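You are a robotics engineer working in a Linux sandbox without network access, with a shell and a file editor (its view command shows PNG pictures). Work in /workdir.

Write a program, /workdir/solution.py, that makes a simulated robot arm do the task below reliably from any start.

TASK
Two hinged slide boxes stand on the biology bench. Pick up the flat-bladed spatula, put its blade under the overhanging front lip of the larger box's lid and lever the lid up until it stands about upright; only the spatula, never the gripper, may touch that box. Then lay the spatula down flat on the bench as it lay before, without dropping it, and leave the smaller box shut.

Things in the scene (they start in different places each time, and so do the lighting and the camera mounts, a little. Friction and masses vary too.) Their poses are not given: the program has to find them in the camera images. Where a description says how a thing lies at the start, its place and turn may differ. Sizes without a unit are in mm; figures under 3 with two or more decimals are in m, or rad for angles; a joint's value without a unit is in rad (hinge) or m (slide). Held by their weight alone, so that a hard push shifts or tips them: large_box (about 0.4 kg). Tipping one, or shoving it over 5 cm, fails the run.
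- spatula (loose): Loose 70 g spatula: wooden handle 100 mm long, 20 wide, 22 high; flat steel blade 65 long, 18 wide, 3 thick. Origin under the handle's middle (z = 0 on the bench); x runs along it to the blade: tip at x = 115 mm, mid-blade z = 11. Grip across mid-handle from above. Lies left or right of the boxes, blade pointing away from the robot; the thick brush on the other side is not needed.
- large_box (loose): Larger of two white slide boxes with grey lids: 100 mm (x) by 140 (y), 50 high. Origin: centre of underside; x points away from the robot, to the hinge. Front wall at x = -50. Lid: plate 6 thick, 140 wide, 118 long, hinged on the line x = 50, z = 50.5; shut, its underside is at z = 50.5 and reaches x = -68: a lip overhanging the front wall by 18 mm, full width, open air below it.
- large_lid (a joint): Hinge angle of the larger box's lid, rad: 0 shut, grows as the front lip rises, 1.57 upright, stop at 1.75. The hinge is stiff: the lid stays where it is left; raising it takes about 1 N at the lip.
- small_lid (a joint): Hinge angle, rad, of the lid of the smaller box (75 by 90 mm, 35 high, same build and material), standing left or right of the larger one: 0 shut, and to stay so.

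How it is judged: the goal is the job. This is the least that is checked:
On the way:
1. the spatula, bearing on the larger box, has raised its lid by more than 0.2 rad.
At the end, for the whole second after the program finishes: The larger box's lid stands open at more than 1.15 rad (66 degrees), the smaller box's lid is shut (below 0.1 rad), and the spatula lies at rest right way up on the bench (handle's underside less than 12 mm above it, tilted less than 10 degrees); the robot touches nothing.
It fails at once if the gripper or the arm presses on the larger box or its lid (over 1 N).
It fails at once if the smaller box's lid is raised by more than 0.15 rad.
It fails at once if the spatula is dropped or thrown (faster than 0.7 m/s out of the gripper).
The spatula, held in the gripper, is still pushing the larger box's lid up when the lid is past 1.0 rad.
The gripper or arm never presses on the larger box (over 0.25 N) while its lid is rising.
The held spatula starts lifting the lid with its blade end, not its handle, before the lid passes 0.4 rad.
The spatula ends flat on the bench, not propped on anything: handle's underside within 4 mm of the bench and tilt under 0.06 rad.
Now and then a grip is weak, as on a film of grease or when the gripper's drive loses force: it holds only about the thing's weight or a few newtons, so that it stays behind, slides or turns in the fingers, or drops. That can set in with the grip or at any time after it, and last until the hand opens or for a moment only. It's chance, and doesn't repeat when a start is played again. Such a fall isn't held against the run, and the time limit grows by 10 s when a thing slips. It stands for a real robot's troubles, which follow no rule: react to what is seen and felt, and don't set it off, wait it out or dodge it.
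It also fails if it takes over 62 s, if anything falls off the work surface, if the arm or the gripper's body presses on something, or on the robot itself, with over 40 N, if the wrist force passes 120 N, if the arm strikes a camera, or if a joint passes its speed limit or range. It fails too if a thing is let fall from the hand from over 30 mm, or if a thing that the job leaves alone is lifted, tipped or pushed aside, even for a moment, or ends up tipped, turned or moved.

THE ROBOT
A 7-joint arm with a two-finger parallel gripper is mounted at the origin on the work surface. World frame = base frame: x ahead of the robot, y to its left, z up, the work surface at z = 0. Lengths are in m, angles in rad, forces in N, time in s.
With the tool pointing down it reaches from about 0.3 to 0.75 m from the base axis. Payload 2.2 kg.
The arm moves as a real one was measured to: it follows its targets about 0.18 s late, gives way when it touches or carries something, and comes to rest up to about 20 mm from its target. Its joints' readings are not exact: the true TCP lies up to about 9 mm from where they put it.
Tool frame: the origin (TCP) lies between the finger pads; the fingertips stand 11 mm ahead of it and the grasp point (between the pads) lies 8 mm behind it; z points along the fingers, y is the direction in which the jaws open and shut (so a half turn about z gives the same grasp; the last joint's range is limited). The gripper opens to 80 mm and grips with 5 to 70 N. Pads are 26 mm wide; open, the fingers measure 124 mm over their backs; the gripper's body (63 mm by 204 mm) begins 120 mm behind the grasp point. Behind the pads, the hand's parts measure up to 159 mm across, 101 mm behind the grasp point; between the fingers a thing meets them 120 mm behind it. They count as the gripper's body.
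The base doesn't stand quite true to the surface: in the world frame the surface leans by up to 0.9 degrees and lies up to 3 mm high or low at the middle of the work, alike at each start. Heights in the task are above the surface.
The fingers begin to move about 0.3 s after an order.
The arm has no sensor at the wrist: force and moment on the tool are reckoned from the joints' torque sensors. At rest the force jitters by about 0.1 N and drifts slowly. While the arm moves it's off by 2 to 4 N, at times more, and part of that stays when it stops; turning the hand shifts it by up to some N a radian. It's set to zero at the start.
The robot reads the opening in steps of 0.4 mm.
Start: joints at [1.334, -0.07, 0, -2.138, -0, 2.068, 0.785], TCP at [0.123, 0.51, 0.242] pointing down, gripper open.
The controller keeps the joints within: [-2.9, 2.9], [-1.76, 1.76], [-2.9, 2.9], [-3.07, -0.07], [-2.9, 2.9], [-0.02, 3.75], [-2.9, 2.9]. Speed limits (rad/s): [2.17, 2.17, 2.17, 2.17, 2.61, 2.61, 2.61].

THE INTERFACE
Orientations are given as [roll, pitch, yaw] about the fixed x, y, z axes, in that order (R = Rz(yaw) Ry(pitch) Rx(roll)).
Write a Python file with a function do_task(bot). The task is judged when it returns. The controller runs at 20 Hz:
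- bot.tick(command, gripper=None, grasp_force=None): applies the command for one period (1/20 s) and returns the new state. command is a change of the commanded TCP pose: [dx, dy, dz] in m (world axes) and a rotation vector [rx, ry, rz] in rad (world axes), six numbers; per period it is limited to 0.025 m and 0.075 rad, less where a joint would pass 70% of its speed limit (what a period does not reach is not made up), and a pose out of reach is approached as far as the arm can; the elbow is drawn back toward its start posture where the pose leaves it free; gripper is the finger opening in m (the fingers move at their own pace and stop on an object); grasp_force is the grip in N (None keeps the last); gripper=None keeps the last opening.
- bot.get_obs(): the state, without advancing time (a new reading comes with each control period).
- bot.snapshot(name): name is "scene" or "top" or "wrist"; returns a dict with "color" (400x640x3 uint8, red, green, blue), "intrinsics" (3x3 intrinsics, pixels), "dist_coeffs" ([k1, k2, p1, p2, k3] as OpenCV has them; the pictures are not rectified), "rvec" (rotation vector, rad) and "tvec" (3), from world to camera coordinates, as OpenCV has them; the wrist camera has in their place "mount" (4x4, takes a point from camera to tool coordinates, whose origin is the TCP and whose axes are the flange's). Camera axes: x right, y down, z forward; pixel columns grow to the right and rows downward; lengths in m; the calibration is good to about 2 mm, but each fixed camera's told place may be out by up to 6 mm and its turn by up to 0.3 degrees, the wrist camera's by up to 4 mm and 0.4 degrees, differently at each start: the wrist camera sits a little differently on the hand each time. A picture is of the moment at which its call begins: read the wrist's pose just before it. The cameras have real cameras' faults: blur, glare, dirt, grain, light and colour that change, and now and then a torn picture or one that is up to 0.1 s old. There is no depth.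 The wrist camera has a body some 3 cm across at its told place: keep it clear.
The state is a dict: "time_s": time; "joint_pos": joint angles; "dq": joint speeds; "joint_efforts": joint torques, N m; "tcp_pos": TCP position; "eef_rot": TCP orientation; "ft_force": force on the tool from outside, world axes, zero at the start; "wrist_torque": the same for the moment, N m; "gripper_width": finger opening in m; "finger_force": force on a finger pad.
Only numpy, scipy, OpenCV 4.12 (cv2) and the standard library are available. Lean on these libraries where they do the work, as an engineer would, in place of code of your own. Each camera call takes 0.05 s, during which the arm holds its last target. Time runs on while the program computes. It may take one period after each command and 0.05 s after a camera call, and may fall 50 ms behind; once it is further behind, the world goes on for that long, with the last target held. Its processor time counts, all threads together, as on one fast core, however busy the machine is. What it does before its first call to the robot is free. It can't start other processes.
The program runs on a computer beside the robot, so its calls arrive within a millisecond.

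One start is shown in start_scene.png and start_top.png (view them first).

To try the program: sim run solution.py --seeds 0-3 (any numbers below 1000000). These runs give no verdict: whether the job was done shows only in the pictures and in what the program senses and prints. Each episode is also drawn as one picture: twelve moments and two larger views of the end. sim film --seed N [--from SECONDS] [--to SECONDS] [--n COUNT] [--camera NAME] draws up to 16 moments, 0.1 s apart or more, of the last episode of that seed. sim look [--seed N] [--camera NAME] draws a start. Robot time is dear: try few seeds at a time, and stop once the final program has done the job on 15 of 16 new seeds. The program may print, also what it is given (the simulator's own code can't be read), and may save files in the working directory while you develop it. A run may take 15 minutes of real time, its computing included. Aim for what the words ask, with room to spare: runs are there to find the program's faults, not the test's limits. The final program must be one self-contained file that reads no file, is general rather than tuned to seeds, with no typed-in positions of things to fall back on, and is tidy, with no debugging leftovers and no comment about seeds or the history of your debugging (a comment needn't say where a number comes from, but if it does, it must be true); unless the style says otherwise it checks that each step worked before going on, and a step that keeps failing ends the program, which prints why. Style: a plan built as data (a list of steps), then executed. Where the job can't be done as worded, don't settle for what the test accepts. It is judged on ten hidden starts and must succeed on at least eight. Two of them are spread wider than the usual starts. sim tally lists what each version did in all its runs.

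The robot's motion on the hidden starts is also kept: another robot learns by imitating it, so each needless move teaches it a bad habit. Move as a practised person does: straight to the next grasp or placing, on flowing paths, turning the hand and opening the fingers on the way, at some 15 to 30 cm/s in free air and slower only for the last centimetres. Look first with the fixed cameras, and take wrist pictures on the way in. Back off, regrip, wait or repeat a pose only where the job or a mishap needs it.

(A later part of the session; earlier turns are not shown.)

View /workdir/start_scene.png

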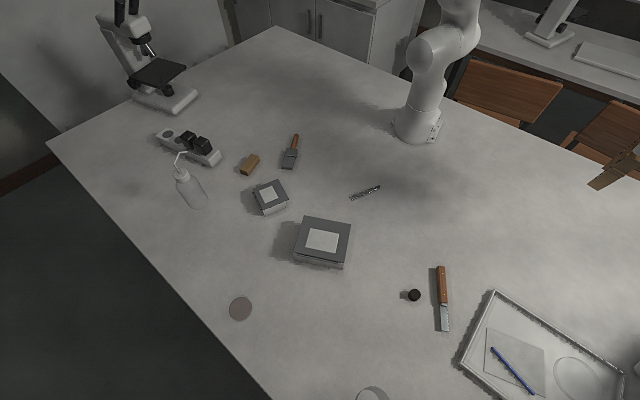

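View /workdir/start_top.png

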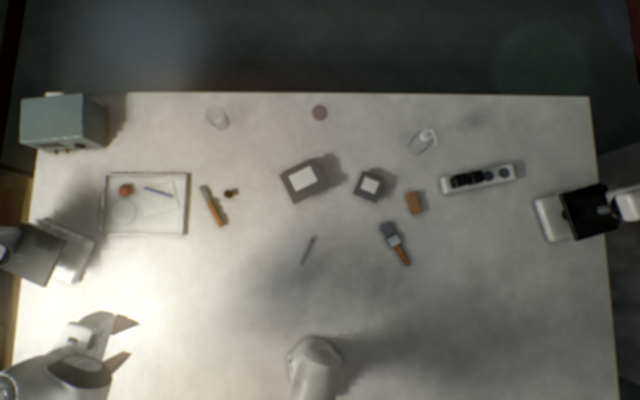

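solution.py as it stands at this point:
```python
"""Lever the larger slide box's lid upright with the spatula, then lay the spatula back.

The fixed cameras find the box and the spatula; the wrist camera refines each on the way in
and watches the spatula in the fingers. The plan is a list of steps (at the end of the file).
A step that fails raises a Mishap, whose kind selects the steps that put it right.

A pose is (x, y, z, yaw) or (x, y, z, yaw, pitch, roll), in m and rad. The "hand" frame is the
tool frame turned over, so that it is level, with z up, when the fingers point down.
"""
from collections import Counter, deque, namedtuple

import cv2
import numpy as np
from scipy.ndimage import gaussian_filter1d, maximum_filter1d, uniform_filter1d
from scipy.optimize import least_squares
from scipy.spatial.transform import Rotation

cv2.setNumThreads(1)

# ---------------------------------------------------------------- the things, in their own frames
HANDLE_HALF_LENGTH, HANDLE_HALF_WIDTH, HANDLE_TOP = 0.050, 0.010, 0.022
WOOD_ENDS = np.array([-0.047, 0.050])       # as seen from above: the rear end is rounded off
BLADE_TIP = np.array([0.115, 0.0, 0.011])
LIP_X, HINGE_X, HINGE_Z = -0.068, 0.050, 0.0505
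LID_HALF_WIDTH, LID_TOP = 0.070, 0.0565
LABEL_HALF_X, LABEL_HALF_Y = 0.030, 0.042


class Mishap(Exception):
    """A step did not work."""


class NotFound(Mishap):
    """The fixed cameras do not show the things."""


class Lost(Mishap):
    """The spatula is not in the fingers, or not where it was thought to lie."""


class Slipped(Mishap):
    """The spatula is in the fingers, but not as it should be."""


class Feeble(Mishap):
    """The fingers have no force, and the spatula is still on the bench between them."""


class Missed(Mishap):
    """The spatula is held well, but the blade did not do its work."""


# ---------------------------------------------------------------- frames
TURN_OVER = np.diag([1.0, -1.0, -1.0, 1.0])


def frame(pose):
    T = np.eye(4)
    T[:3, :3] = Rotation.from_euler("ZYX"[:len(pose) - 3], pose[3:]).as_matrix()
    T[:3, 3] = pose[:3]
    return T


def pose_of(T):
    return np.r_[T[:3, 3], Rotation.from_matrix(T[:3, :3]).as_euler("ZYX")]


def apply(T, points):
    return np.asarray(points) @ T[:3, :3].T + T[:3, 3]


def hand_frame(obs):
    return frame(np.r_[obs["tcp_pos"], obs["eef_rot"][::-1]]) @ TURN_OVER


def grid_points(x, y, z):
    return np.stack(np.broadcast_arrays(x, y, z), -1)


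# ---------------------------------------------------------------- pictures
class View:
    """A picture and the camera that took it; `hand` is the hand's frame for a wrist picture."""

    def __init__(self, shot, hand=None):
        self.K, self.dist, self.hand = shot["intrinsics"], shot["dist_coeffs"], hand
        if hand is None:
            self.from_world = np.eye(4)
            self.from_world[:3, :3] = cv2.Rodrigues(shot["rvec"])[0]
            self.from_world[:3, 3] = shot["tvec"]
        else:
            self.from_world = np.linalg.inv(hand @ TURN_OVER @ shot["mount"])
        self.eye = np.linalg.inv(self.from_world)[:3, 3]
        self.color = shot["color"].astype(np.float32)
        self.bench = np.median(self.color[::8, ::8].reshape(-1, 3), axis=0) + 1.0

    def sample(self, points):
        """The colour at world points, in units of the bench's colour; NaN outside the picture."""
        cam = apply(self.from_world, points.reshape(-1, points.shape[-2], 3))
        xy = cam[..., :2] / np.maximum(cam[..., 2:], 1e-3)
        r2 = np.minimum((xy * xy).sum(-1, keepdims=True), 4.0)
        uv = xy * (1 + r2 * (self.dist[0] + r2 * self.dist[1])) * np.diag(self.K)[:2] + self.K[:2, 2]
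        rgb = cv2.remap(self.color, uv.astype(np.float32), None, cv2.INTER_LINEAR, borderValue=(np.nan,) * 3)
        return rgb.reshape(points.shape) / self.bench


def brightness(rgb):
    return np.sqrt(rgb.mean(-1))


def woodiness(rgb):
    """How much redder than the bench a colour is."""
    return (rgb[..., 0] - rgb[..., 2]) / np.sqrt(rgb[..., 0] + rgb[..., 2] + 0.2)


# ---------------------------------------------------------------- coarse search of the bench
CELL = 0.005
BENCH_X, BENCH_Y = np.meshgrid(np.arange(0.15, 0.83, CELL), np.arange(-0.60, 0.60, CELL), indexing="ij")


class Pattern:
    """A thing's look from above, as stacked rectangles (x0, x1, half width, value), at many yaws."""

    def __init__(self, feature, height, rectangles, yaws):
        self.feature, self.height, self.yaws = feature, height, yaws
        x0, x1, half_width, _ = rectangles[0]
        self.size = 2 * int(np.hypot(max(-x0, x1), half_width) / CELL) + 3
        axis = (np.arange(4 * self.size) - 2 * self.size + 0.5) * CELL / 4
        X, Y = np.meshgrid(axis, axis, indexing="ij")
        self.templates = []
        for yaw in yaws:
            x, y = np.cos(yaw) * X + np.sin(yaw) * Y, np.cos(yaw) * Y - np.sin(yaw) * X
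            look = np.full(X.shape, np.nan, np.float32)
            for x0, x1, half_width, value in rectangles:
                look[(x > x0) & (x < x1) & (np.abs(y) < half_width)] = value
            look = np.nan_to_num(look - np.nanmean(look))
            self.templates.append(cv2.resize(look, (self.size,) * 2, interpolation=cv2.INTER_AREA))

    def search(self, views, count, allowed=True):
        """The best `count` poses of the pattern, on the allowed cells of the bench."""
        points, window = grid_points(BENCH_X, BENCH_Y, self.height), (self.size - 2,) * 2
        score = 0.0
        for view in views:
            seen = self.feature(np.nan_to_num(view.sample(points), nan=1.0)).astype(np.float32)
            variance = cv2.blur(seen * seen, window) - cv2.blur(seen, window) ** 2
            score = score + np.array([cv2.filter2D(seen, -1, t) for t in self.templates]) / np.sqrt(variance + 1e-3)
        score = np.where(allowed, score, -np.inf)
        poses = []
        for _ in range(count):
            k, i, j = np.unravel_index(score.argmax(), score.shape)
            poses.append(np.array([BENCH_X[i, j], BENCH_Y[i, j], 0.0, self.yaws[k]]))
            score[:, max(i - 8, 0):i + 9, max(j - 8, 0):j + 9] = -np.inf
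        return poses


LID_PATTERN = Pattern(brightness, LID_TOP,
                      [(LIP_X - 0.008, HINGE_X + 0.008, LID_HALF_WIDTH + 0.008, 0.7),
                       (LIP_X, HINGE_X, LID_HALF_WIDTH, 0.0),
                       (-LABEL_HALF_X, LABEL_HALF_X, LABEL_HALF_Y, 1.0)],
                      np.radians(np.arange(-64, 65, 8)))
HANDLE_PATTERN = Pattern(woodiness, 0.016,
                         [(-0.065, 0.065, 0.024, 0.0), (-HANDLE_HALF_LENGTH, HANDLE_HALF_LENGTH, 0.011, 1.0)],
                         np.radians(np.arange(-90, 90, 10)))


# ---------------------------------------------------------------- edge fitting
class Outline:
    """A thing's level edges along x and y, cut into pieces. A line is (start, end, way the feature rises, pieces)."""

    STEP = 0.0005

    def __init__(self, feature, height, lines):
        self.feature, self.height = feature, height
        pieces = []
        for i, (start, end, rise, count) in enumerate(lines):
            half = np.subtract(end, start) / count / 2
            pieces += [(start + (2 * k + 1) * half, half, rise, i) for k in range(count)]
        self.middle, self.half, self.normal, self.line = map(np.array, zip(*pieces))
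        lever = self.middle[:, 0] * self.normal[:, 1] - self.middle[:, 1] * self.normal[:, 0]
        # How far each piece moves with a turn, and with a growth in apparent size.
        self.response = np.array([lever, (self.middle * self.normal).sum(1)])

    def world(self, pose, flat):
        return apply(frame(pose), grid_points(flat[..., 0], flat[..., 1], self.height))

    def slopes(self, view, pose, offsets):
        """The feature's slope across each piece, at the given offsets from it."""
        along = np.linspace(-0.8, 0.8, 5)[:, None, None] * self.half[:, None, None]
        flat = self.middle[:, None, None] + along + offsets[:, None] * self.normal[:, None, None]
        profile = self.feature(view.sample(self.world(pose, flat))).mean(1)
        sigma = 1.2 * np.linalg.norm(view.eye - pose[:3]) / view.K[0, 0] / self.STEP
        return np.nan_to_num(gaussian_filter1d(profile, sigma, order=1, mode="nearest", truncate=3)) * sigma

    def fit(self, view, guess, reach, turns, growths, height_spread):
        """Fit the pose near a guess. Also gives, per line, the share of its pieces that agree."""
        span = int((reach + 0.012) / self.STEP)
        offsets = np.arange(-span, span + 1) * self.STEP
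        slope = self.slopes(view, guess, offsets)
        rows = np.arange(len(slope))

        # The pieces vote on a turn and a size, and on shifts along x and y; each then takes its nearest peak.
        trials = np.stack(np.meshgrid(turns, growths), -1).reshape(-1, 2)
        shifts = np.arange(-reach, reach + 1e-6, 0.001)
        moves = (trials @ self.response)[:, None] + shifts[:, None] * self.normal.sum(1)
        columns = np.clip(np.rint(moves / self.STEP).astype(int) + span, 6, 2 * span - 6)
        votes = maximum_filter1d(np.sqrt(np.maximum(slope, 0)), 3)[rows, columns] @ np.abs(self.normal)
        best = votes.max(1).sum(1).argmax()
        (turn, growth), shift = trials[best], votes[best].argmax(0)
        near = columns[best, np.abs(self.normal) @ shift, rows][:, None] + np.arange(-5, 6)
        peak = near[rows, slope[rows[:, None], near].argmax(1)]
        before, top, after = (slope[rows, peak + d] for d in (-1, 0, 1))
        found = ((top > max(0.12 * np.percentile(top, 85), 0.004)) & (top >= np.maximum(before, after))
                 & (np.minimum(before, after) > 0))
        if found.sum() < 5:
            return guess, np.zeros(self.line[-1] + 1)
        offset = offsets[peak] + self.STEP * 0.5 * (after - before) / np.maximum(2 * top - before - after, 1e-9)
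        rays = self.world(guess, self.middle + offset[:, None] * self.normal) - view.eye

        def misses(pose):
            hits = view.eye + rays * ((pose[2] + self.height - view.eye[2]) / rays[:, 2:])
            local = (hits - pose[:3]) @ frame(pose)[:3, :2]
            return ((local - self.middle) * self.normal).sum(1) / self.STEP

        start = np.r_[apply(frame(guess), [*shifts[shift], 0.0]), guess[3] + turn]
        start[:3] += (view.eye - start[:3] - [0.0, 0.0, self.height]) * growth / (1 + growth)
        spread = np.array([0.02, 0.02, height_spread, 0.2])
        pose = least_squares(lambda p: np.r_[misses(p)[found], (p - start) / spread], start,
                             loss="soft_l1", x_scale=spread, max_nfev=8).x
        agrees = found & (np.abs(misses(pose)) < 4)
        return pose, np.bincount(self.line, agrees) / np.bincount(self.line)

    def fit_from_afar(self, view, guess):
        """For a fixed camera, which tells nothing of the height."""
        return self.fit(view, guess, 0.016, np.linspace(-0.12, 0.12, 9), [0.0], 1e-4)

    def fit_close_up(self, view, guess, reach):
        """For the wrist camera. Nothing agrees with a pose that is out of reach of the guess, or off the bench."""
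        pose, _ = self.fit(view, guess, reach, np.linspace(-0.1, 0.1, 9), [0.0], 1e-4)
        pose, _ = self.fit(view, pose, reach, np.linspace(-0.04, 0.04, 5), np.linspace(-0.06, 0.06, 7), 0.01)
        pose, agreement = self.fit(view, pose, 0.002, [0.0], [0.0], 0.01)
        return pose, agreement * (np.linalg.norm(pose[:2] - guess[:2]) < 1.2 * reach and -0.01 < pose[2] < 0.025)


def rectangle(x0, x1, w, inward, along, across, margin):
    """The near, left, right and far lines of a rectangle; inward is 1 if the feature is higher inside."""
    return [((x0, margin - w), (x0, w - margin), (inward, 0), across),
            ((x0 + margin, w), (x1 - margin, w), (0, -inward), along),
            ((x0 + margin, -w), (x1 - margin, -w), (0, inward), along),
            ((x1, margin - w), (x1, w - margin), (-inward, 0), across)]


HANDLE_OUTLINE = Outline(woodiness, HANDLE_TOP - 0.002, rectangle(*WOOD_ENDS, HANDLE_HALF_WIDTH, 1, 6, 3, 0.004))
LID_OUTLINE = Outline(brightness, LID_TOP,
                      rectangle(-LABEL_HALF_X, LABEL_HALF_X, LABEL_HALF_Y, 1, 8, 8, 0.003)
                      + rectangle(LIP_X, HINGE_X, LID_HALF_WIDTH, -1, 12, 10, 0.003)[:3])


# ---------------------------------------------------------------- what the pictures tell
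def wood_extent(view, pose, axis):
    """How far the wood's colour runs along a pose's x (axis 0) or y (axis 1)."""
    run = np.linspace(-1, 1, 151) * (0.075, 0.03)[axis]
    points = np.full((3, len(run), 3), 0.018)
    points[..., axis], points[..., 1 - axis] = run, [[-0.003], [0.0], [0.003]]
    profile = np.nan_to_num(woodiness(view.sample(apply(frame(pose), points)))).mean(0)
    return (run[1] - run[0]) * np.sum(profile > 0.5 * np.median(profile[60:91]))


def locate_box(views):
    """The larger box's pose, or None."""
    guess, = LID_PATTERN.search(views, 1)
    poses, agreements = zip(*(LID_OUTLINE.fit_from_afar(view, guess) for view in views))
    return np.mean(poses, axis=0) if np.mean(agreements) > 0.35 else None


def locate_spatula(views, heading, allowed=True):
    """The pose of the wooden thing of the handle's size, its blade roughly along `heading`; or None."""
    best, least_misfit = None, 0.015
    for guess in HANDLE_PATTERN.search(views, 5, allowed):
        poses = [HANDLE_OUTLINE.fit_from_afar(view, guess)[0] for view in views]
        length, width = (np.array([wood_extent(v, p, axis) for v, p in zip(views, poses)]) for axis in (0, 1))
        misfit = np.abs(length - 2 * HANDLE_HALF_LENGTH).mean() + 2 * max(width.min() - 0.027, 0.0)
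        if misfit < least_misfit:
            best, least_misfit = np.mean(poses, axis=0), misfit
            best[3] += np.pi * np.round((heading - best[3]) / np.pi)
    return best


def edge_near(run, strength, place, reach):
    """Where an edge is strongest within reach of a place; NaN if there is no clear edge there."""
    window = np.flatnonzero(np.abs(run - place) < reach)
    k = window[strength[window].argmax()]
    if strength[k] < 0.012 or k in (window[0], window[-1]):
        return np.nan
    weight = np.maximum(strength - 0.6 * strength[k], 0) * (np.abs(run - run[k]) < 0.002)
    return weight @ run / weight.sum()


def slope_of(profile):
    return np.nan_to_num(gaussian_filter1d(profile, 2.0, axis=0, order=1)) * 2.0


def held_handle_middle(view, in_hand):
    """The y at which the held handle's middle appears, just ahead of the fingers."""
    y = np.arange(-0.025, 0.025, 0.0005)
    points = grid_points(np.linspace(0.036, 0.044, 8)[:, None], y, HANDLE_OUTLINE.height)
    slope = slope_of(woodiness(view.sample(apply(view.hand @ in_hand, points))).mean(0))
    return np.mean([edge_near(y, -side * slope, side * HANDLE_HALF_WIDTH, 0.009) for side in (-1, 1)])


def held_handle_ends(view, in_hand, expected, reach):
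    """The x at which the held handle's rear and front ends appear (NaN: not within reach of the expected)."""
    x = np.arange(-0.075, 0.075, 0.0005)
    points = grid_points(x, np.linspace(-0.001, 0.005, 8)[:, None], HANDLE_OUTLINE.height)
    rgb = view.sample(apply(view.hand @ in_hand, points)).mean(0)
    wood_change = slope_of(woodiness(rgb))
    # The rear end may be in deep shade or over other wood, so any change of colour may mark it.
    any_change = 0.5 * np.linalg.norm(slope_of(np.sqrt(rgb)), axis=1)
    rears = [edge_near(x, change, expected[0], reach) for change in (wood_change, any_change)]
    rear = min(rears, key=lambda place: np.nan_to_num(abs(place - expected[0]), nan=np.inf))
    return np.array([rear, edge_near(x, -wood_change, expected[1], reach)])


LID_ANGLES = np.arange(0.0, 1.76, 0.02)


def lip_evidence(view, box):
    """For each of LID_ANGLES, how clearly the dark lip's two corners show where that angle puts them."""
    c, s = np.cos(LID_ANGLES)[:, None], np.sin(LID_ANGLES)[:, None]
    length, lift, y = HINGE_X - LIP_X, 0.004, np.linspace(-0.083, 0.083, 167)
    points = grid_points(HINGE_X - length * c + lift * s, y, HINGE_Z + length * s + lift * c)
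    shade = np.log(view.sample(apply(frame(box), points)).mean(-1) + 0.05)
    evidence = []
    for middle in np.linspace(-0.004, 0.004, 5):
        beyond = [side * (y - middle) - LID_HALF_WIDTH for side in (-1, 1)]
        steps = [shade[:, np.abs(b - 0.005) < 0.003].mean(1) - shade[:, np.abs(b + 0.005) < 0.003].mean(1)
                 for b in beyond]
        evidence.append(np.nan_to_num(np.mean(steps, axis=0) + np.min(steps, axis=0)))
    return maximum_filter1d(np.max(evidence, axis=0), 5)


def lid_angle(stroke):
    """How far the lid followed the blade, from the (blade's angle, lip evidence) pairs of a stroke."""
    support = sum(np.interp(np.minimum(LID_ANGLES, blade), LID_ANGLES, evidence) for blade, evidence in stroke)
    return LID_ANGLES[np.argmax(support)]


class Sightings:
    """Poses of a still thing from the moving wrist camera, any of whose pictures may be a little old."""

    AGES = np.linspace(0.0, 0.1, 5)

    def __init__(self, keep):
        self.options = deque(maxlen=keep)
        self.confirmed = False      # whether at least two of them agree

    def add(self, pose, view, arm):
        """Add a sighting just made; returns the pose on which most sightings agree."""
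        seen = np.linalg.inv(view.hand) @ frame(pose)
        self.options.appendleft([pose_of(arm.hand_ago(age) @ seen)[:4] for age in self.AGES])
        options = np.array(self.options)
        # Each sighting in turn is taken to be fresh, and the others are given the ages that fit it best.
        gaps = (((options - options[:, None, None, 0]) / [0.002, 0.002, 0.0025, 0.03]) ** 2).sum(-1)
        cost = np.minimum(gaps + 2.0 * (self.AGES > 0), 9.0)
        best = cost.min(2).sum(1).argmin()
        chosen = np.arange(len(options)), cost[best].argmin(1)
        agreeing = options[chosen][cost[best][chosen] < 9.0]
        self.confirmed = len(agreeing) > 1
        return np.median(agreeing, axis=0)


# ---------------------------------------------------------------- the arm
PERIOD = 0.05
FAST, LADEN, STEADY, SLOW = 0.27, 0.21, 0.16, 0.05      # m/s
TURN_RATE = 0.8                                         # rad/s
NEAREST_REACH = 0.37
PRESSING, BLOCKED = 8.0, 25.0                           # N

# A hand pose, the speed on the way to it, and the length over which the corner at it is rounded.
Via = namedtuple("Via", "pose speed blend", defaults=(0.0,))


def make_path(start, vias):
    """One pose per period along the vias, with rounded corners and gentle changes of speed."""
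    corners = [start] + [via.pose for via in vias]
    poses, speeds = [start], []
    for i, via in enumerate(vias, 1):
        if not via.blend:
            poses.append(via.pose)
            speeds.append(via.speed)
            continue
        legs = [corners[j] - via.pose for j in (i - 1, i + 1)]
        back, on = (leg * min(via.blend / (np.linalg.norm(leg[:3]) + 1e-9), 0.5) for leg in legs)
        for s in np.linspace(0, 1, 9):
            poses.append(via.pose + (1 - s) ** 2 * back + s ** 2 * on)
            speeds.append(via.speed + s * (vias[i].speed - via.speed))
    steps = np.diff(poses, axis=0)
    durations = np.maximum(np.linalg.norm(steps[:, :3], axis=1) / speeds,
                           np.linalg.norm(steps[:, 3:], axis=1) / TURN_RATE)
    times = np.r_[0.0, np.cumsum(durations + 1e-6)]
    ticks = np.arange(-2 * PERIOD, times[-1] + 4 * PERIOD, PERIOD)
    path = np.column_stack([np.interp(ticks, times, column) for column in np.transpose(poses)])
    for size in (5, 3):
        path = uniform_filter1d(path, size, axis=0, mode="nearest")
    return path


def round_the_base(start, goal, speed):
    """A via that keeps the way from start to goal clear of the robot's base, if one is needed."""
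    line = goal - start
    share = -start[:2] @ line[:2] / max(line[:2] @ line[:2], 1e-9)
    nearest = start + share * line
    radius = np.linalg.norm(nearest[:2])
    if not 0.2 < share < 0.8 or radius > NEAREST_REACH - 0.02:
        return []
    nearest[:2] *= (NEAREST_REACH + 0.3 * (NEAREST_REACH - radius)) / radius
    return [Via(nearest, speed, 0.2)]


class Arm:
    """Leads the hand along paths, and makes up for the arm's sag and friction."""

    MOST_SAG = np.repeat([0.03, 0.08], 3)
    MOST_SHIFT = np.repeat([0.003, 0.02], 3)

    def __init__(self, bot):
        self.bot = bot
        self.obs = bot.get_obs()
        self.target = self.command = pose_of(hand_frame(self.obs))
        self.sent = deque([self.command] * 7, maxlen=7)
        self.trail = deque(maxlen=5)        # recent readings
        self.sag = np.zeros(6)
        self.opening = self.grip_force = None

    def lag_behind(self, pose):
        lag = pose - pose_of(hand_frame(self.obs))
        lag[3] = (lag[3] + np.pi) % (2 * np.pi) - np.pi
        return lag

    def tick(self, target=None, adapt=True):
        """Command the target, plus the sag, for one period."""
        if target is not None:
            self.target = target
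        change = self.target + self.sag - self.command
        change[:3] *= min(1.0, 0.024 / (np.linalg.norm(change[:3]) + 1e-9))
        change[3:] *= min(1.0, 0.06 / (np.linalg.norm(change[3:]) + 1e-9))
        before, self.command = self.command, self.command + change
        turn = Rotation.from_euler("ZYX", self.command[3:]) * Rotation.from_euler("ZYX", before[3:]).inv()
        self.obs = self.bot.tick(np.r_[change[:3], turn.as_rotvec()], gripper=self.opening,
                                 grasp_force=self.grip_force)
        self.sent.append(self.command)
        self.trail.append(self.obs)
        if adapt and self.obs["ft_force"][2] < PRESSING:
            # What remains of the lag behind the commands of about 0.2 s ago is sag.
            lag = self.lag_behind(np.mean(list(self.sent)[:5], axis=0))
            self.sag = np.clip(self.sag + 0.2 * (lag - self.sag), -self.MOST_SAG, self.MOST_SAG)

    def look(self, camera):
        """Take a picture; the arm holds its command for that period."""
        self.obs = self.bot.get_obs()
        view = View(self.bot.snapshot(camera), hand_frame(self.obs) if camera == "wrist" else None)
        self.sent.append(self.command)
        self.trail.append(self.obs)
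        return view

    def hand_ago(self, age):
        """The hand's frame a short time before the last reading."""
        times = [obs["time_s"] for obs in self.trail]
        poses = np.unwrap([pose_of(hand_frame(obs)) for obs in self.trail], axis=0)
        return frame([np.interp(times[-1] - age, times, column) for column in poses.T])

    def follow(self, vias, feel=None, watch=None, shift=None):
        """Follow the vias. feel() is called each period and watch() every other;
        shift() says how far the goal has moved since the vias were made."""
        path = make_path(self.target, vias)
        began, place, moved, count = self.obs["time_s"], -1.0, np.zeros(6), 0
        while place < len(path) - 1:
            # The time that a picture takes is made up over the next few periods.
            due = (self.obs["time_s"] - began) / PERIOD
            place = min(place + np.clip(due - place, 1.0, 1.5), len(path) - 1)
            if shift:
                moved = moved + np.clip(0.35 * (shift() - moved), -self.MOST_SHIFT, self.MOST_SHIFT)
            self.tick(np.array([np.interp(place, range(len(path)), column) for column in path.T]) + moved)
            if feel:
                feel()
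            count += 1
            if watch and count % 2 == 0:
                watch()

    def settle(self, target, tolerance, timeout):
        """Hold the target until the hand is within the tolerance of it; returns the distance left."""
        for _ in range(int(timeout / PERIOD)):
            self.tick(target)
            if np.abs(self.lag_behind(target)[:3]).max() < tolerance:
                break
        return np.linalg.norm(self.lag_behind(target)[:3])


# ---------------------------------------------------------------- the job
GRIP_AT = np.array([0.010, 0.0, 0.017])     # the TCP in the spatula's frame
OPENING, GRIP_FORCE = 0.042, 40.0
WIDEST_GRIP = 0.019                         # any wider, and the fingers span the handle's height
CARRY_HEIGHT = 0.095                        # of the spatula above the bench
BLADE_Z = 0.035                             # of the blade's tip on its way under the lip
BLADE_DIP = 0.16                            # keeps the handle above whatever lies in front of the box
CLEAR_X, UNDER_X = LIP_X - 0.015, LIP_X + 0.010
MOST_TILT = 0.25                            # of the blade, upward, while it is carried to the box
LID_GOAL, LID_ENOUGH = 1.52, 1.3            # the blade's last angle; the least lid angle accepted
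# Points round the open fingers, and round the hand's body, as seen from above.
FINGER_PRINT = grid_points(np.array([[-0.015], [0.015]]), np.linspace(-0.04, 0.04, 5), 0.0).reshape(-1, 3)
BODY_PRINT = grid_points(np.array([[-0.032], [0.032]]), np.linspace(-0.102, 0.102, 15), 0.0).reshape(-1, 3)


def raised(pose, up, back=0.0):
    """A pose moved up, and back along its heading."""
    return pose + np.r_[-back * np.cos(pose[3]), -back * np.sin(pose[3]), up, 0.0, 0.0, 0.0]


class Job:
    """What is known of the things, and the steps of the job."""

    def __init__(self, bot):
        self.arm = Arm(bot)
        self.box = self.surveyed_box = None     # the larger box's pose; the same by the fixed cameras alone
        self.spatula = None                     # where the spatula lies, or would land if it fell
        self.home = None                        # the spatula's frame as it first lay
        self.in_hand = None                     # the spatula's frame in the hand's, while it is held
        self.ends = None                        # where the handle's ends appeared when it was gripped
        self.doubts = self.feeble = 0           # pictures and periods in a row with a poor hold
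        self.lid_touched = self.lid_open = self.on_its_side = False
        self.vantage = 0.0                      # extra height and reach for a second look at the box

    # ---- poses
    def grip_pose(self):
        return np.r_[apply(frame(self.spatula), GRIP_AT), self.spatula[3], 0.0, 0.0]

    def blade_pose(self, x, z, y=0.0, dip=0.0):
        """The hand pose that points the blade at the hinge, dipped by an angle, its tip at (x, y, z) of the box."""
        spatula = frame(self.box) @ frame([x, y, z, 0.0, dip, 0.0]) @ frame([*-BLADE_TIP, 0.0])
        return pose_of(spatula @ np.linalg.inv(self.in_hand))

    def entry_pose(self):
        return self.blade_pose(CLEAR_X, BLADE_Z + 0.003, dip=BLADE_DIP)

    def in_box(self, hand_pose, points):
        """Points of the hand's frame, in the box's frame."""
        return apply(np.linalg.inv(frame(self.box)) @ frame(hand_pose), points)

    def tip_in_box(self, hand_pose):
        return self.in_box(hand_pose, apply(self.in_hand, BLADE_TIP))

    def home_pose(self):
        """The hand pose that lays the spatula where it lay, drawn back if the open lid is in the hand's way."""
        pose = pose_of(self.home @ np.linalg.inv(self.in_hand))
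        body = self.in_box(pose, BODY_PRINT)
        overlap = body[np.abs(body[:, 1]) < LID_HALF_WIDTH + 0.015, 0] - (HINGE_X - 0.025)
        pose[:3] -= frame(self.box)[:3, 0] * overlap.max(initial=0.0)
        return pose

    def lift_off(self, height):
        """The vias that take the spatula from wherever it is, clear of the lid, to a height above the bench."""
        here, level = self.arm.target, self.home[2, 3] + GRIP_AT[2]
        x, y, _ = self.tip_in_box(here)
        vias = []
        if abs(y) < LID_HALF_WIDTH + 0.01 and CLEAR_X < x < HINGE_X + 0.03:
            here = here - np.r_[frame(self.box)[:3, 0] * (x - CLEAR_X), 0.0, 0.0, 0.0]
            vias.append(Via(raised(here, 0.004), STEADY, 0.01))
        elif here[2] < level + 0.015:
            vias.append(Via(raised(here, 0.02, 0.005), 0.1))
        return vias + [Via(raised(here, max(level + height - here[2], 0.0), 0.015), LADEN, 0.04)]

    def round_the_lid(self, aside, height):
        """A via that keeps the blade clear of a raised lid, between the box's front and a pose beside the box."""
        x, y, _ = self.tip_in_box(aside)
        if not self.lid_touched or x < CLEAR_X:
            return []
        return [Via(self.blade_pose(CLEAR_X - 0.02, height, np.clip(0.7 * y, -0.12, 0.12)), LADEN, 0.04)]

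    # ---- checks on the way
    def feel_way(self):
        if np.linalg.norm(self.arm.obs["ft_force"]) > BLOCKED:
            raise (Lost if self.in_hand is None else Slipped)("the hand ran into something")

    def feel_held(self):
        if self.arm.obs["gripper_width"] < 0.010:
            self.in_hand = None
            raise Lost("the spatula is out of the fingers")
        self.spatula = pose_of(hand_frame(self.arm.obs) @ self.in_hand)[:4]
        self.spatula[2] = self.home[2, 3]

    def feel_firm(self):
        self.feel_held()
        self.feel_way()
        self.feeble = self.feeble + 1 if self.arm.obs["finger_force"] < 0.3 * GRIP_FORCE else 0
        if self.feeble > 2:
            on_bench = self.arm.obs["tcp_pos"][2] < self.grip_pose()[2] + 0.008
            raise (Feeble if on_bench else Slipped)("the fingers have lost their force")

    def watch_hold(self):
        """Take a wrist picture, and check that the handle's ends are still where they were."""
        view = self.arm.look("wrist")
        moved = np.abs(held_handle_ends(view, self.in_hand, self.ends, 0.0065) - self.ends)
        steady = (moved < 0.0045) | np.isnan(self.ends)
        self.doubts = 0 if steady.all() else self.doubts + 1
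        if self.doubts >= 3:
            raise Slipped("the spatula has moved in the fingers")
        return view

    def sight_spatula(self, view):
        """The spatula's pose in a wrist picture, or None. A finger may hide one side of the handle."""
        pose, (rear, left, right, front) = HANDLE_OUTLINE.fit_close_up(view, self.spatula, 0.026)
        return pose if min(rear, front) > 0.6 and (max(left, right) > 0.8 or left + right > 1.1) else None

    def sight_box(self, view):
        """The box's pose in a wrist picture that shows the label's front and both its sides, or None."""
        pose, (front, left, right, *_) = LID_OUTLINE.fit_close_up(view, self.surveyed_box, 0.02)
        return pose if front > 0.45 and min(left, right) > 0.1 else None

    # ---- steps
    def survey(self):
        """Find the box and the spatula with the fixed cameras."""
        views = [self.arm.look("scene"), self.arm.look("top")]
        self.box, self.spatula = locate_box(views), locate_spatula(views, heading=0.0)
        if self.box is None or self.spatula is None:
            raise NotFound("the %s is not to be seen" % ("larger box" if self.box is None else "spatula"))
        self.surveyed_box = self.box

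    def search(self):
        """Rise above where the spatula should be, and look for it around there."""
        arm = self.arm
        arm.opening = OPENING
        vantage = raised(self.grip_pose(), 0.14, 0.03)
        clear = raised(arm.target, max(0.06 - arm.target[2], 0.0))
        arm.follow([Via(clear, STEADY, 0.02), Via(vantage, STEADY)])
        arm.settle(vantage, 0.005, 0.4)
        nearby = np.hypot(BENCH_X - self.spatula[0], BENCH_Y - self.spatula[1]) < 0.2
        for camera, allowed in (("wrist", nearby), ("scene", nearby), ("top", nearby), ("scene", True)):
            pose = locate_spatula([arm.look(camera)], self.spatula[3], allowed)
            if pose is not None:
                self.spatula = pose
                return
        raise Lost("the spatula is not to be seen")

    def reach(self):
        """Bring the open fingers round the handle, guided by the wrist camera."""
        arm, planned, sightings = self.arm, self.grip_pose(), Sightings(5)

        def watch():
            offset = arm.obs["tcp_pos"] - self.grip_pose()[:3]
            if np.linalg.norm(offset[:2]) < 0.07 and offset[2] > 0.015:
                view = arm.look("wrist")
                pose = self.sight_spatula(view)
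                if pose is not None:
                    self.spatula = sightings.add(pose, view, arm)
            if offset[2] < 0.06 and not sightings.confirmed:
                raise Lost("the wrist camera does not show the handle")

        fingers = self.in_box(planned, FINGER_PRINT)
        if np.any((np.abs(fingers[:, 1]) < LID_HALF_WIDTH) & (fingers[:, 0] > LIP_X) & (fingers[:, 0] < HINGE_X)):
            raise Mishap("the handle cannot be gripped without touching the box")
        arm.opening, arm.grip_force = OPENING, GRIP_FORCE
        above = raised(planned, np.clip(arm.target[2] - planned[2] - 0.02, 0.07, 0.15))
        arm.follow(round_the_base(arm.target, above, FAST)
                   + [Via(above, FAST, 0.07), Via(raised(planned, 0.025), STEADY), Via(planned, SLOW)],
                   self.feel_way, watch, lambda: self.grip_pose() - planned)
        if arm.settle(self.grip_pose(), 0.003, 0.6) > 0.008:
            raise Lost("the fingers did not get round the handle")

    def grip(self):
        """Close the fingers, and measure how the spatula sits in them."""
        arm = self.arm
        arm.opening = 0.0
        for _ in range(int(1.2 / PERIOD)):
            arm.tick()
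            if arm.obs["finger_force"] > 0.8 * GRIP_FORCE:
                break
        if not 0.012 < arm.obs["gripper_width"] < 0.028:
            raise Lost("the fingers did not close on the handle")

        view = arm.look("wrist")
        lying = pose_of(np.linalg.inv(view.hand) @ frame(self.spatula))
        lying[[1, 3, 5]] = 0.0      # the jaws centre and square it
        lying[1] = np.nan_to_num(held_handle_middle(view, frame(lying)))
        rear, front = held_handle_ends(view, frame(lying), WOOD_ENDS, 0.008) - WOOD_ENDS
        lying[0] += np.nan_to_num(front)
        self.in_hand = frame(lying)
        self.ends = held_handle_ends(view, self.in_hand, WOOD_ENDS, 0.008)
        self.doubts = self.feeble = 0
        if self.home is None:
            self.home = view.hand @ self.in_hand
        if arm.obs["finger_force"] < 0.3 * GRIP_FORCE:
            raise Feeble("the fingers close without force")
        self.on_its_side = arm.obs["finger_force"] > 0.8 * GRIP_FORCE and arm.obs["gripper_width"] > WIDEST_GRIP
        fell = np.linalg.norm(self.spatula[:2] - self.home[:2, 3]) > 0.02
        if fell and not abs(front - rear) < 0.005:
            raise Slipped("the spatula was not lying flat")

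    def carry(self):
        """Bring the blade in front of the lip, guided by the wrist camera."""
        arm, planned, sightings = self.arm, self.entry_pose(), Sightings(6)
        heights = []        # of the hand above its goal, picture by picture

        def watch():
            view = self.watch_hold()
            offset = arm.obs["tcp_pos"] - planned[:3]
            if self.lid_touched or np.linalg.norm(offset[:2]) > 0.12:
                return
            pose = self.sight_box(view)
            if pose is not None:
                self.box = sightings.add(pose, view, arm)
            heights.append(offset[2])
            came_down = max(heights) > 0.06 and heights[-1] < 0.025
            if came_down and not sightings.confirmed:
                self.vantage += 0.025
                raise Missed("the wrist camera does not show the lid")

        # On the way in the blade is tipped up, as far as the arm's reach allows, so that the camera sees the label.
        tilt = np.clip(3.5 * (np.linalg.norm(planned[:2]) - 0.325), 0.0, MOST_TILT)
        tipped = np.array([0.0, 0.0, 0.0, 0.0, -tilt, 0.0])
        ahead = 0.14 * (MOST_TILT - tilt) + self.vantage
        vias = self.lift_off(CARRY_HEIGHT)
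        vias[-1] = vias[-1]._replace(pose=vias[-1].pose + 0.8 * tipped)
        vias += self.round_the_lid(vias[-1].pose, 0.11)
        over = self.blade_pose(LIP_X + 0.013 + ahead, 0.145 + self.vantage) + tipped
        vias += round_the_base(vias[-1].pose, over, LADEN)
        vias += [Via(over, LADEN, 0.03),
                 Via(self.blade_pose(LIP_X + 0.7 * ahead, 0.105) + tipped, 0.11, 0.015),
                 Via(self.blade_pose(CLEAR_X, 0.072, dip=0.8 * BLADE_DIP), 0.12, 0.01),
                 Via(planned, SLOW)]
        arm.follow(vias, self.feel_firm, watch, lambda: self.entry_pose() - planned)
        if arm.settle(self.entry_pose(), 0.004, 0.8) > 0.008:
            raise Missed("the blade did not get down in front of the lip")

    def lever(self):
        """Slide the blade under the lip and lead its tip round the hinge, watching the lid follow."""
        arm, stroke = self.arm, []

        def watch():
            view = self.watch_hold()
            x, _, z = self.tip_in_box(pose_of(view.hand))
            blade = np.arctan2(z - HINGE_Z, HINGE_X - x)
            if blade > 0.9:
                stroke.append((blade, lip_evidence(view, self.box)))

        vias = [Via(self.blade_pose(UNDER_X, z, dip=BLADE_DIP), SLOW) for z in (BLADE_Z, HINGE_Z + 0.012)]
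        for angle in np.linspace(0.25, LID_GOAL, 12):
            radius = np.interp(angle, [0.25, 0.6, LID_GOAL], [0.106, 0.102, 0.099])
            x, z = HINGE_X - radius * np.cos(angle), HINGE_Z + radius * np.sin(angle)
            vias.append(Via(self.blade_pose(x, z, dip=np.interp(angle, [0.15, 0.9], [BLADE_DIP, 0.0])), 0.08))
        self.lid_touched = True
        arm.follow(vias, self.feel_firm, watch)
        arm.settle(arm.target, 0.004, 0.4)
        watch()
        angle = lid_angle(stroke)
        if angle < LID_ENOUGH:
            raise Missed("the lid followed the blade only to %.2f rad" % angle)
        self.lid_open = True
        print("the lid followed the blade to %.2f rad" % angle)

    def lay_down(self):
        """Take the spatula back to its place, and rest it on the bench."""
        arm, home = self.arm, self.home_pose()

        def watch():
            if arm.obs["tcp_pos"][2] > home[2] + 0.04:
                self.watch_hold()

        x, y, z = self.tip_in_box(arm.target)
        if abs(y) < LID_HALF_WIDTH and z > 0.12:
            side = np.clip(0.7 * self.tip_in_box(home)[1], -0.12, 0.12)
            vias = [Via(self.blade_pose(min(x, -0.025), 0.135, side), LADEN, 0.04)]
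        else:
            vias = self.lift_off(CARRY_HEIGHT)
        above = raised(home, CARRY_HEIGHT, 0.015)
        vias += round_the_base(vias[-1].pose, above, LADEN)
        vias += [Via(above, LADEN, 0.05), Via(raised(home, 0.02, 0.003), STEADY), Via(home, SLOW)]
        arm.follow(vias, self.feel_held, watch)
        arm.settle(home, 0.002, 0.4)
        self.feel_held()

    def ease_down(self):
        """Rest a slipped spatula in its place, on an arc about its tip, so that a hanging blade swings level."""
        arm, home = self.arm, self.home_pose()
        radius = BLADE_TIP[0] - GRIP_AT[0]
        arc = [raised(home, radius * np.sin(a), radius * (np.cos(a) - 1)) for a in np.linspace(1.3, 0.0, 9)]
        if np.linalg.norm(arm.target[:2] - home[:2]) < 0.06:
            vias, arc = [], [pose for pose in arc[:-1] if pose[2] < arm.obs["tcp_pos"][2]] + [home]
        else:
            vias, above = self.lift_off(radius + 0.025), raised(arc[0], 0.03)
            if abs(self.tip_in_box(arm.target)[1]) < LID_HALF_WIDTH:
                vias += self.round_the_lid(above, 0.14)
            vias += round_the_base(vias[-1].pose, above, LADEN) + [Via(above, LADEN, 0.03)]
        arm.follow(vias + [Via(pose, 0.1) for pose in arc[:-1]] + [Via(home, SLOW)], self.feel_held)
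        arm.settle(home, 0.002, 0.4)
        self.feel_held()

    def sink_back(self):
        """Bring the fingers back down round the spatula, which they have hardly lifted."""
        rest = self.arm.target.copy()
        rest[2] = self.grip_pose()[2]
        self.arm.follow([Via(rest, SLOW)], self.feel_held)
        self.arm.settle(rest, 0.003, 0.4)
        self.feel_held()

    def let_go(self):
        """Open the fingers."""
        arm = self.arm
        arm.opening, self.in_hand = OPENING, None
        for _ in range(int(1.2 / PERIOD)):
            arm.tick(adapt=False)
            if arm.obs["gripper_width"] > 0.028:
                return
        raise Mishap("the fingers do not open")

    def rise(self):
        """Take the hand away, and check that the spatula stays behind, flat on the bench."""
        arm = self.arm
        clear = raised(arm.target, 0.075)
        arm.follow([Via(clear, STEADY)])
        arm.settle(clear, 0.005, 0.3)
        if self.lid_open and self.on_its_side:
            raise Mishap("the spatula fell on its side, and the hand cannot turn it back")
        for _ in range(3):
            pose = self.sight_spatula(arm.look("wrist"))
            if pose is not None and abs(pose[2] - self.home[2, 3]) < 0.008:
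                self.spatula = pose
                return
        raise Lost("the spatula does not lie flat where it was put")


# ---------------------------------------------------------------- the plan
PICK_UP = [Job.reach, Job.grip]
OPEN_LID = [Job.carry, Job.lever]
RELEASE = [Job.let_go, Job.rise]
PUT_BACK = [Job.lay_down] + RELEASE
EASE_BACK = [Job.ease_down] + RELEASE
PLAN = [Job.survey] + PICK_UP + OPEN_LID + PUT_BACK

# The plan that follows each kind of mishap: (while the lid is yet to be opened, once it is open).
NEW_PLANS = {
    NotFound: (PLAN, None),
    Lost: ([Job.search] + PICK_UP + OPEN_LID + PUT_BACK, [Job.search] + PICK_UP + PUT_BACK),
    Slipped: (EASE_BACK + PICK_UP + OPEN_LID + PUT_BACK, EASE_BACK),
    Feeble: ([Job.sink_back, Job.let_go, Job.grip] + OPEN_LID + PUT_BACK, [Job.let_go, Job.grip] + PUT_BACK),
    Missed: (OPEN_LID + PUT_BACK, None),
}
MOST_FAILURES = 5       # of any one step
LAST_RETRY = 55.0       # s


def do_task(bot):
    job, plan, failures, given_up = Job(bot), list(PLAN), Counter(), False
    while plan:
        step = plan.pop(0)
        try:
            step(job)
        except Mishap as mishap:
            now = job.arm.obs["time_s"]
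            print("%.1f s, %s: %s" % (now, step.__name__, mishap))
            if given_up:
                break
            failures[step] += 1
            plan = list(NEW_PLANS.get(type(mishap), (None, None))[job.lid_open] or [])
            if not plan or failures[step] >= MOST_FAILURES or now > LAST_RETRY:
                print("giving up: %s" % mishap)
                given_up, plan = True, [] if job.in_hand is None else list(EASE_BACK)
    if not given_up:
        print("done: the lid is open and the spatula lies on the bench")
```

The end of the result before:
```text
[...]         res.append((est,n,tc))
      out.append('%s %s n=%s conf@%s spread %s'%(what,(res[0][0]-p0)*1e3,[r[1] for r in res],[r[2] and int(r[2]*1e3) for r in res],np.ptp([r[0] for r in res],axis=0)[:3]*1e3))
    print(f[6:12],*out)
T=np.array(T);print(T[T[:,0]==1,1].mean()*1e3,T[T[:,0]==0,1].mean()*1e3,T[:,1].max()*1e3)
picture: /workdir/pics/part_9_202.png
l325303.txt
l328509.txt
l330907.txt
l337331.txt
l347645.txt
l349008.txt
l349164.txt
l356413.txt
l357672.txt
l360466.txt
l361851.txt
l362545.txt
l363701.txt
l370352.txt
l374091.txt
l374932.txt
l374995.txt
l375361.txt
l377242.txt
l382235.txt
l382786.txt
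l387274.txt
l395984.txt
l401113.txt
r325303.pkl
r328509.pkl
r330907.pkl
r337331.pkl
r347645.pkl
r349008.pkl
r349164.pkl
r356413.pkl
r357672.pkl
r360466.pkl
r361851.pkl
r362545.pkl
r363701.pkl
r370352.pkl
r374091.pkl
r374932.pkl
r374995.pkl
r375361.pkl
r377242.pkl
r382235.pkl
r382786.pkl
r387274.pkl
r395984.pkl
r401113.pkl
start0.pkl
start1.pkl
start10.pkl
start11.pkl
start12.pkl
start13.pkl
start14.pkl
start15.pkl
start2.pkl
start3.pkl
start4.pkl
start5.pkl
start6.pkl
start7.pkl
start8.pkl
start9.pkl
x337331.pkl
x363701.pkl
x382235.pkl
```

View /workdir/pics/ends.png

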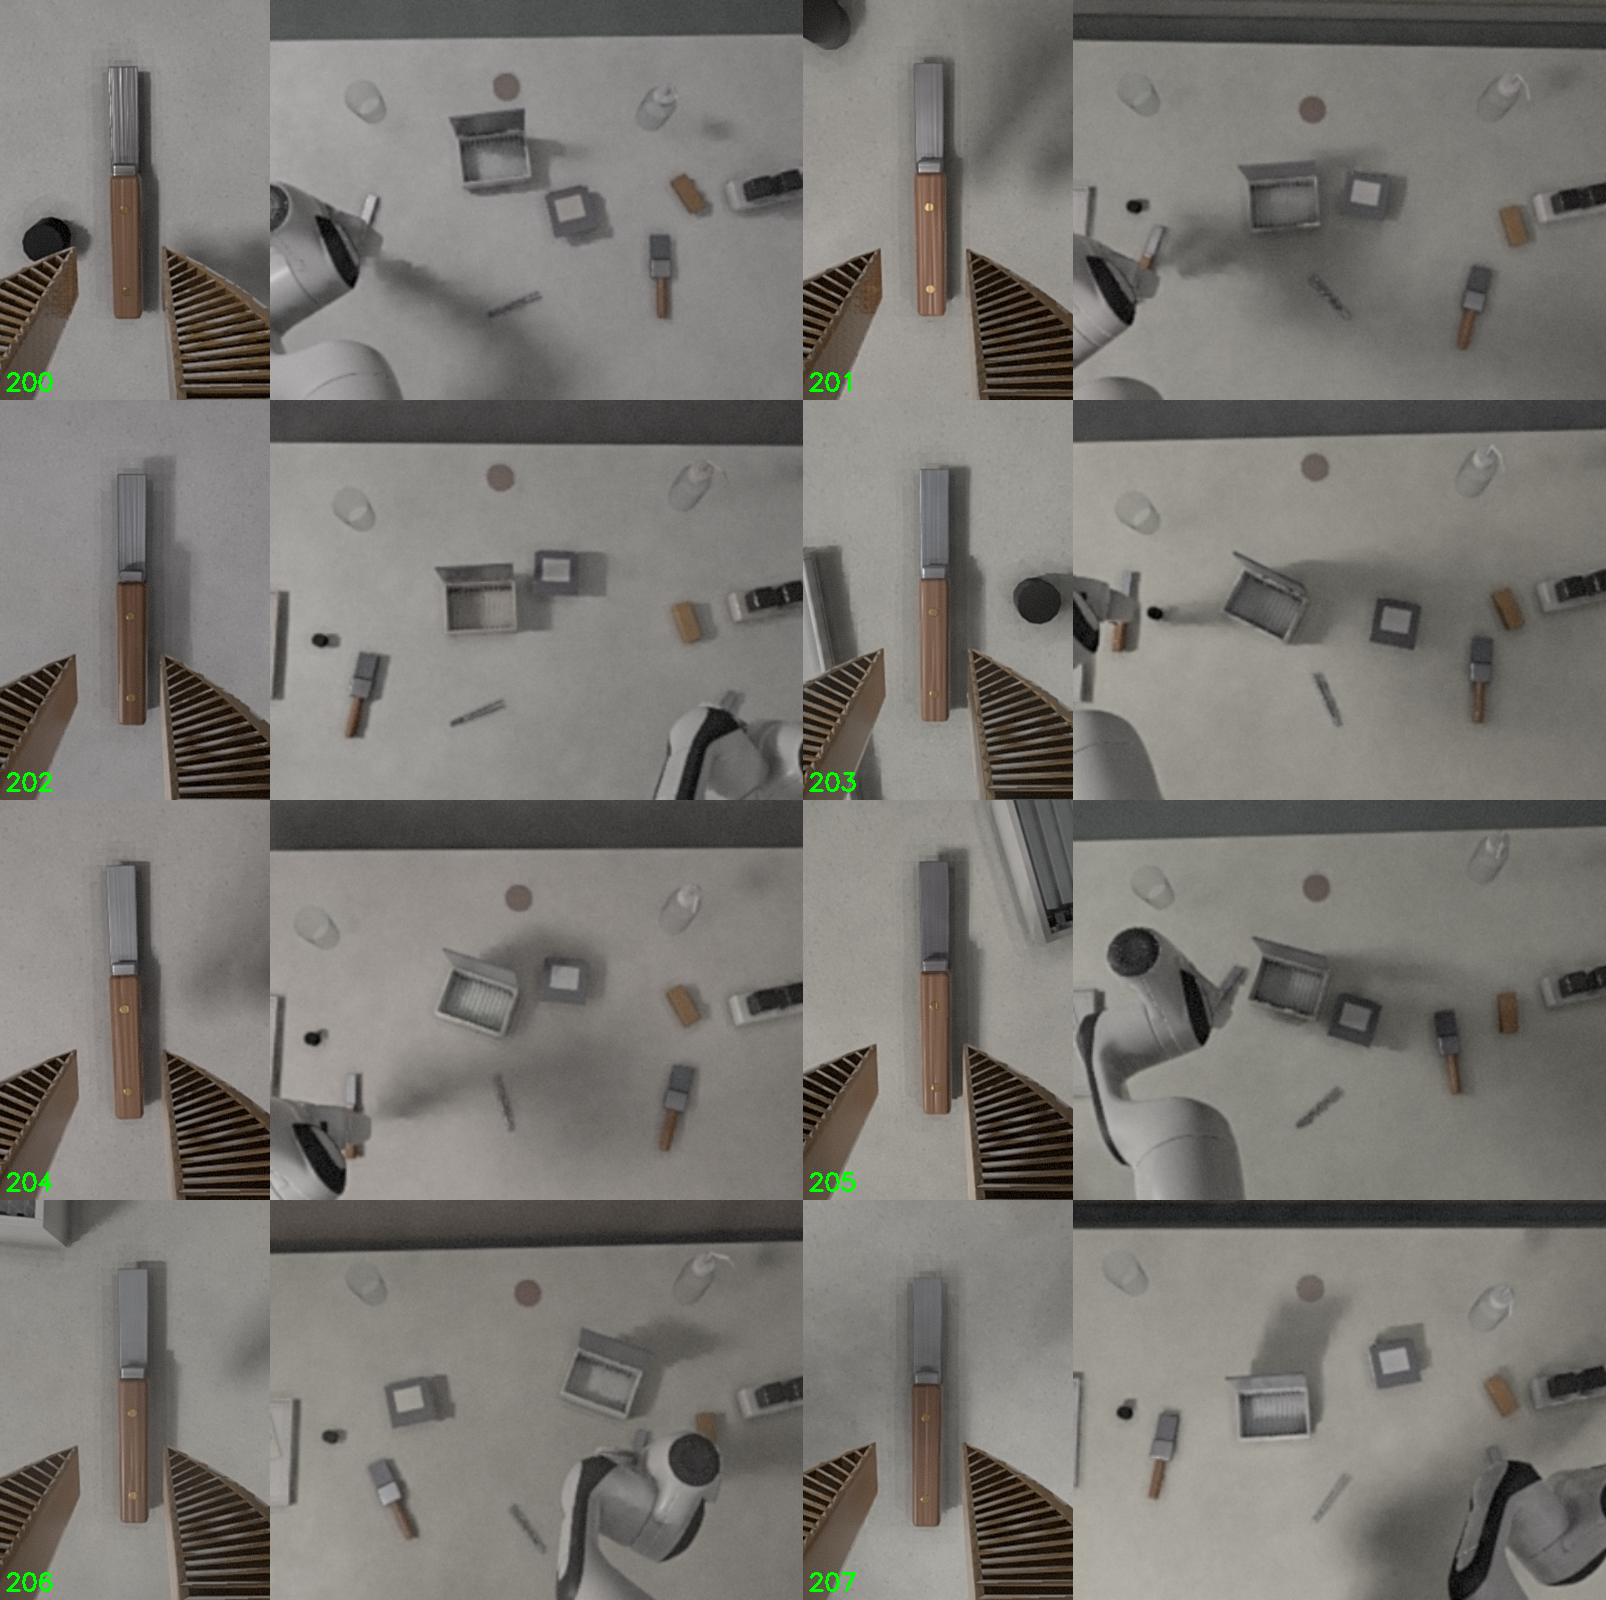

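```bash
cd /workdir && cp solution.py v_before.py && sed 's/^MOST_FAILURES = 5/MOST_FAILURES = 1/' solution.py | cat - rec.py > dev.py && sim run dev.py --seeds 202 2>&1 | tail; grep lid_angle $(ls -t data/l*.txt | head -1)
```

View /workdir/pics/part_9_202.png

```text
seed 202: ran (8.02 s, 0.17 s of it while the program computed)
  peaks (forces smoothed over 0.04 s; joint_speed as a share of its limit): {'wrist_N': 2.94, 'joint_speed': 0.34}
  printed:
    6.3 s, carry: the fingers have lost their force
    giving up: the fingers have lost their force
    6.6 s, ease_down: the spatula is out of the fingers
    rec 356997 q4min -2.67 box [ 0.594  0.054 -0.     0.056] deepest 0.0 z at lip 0.0
seed 202 drawn, picture: /workdir/pics/film_75_202.png
1 run
```

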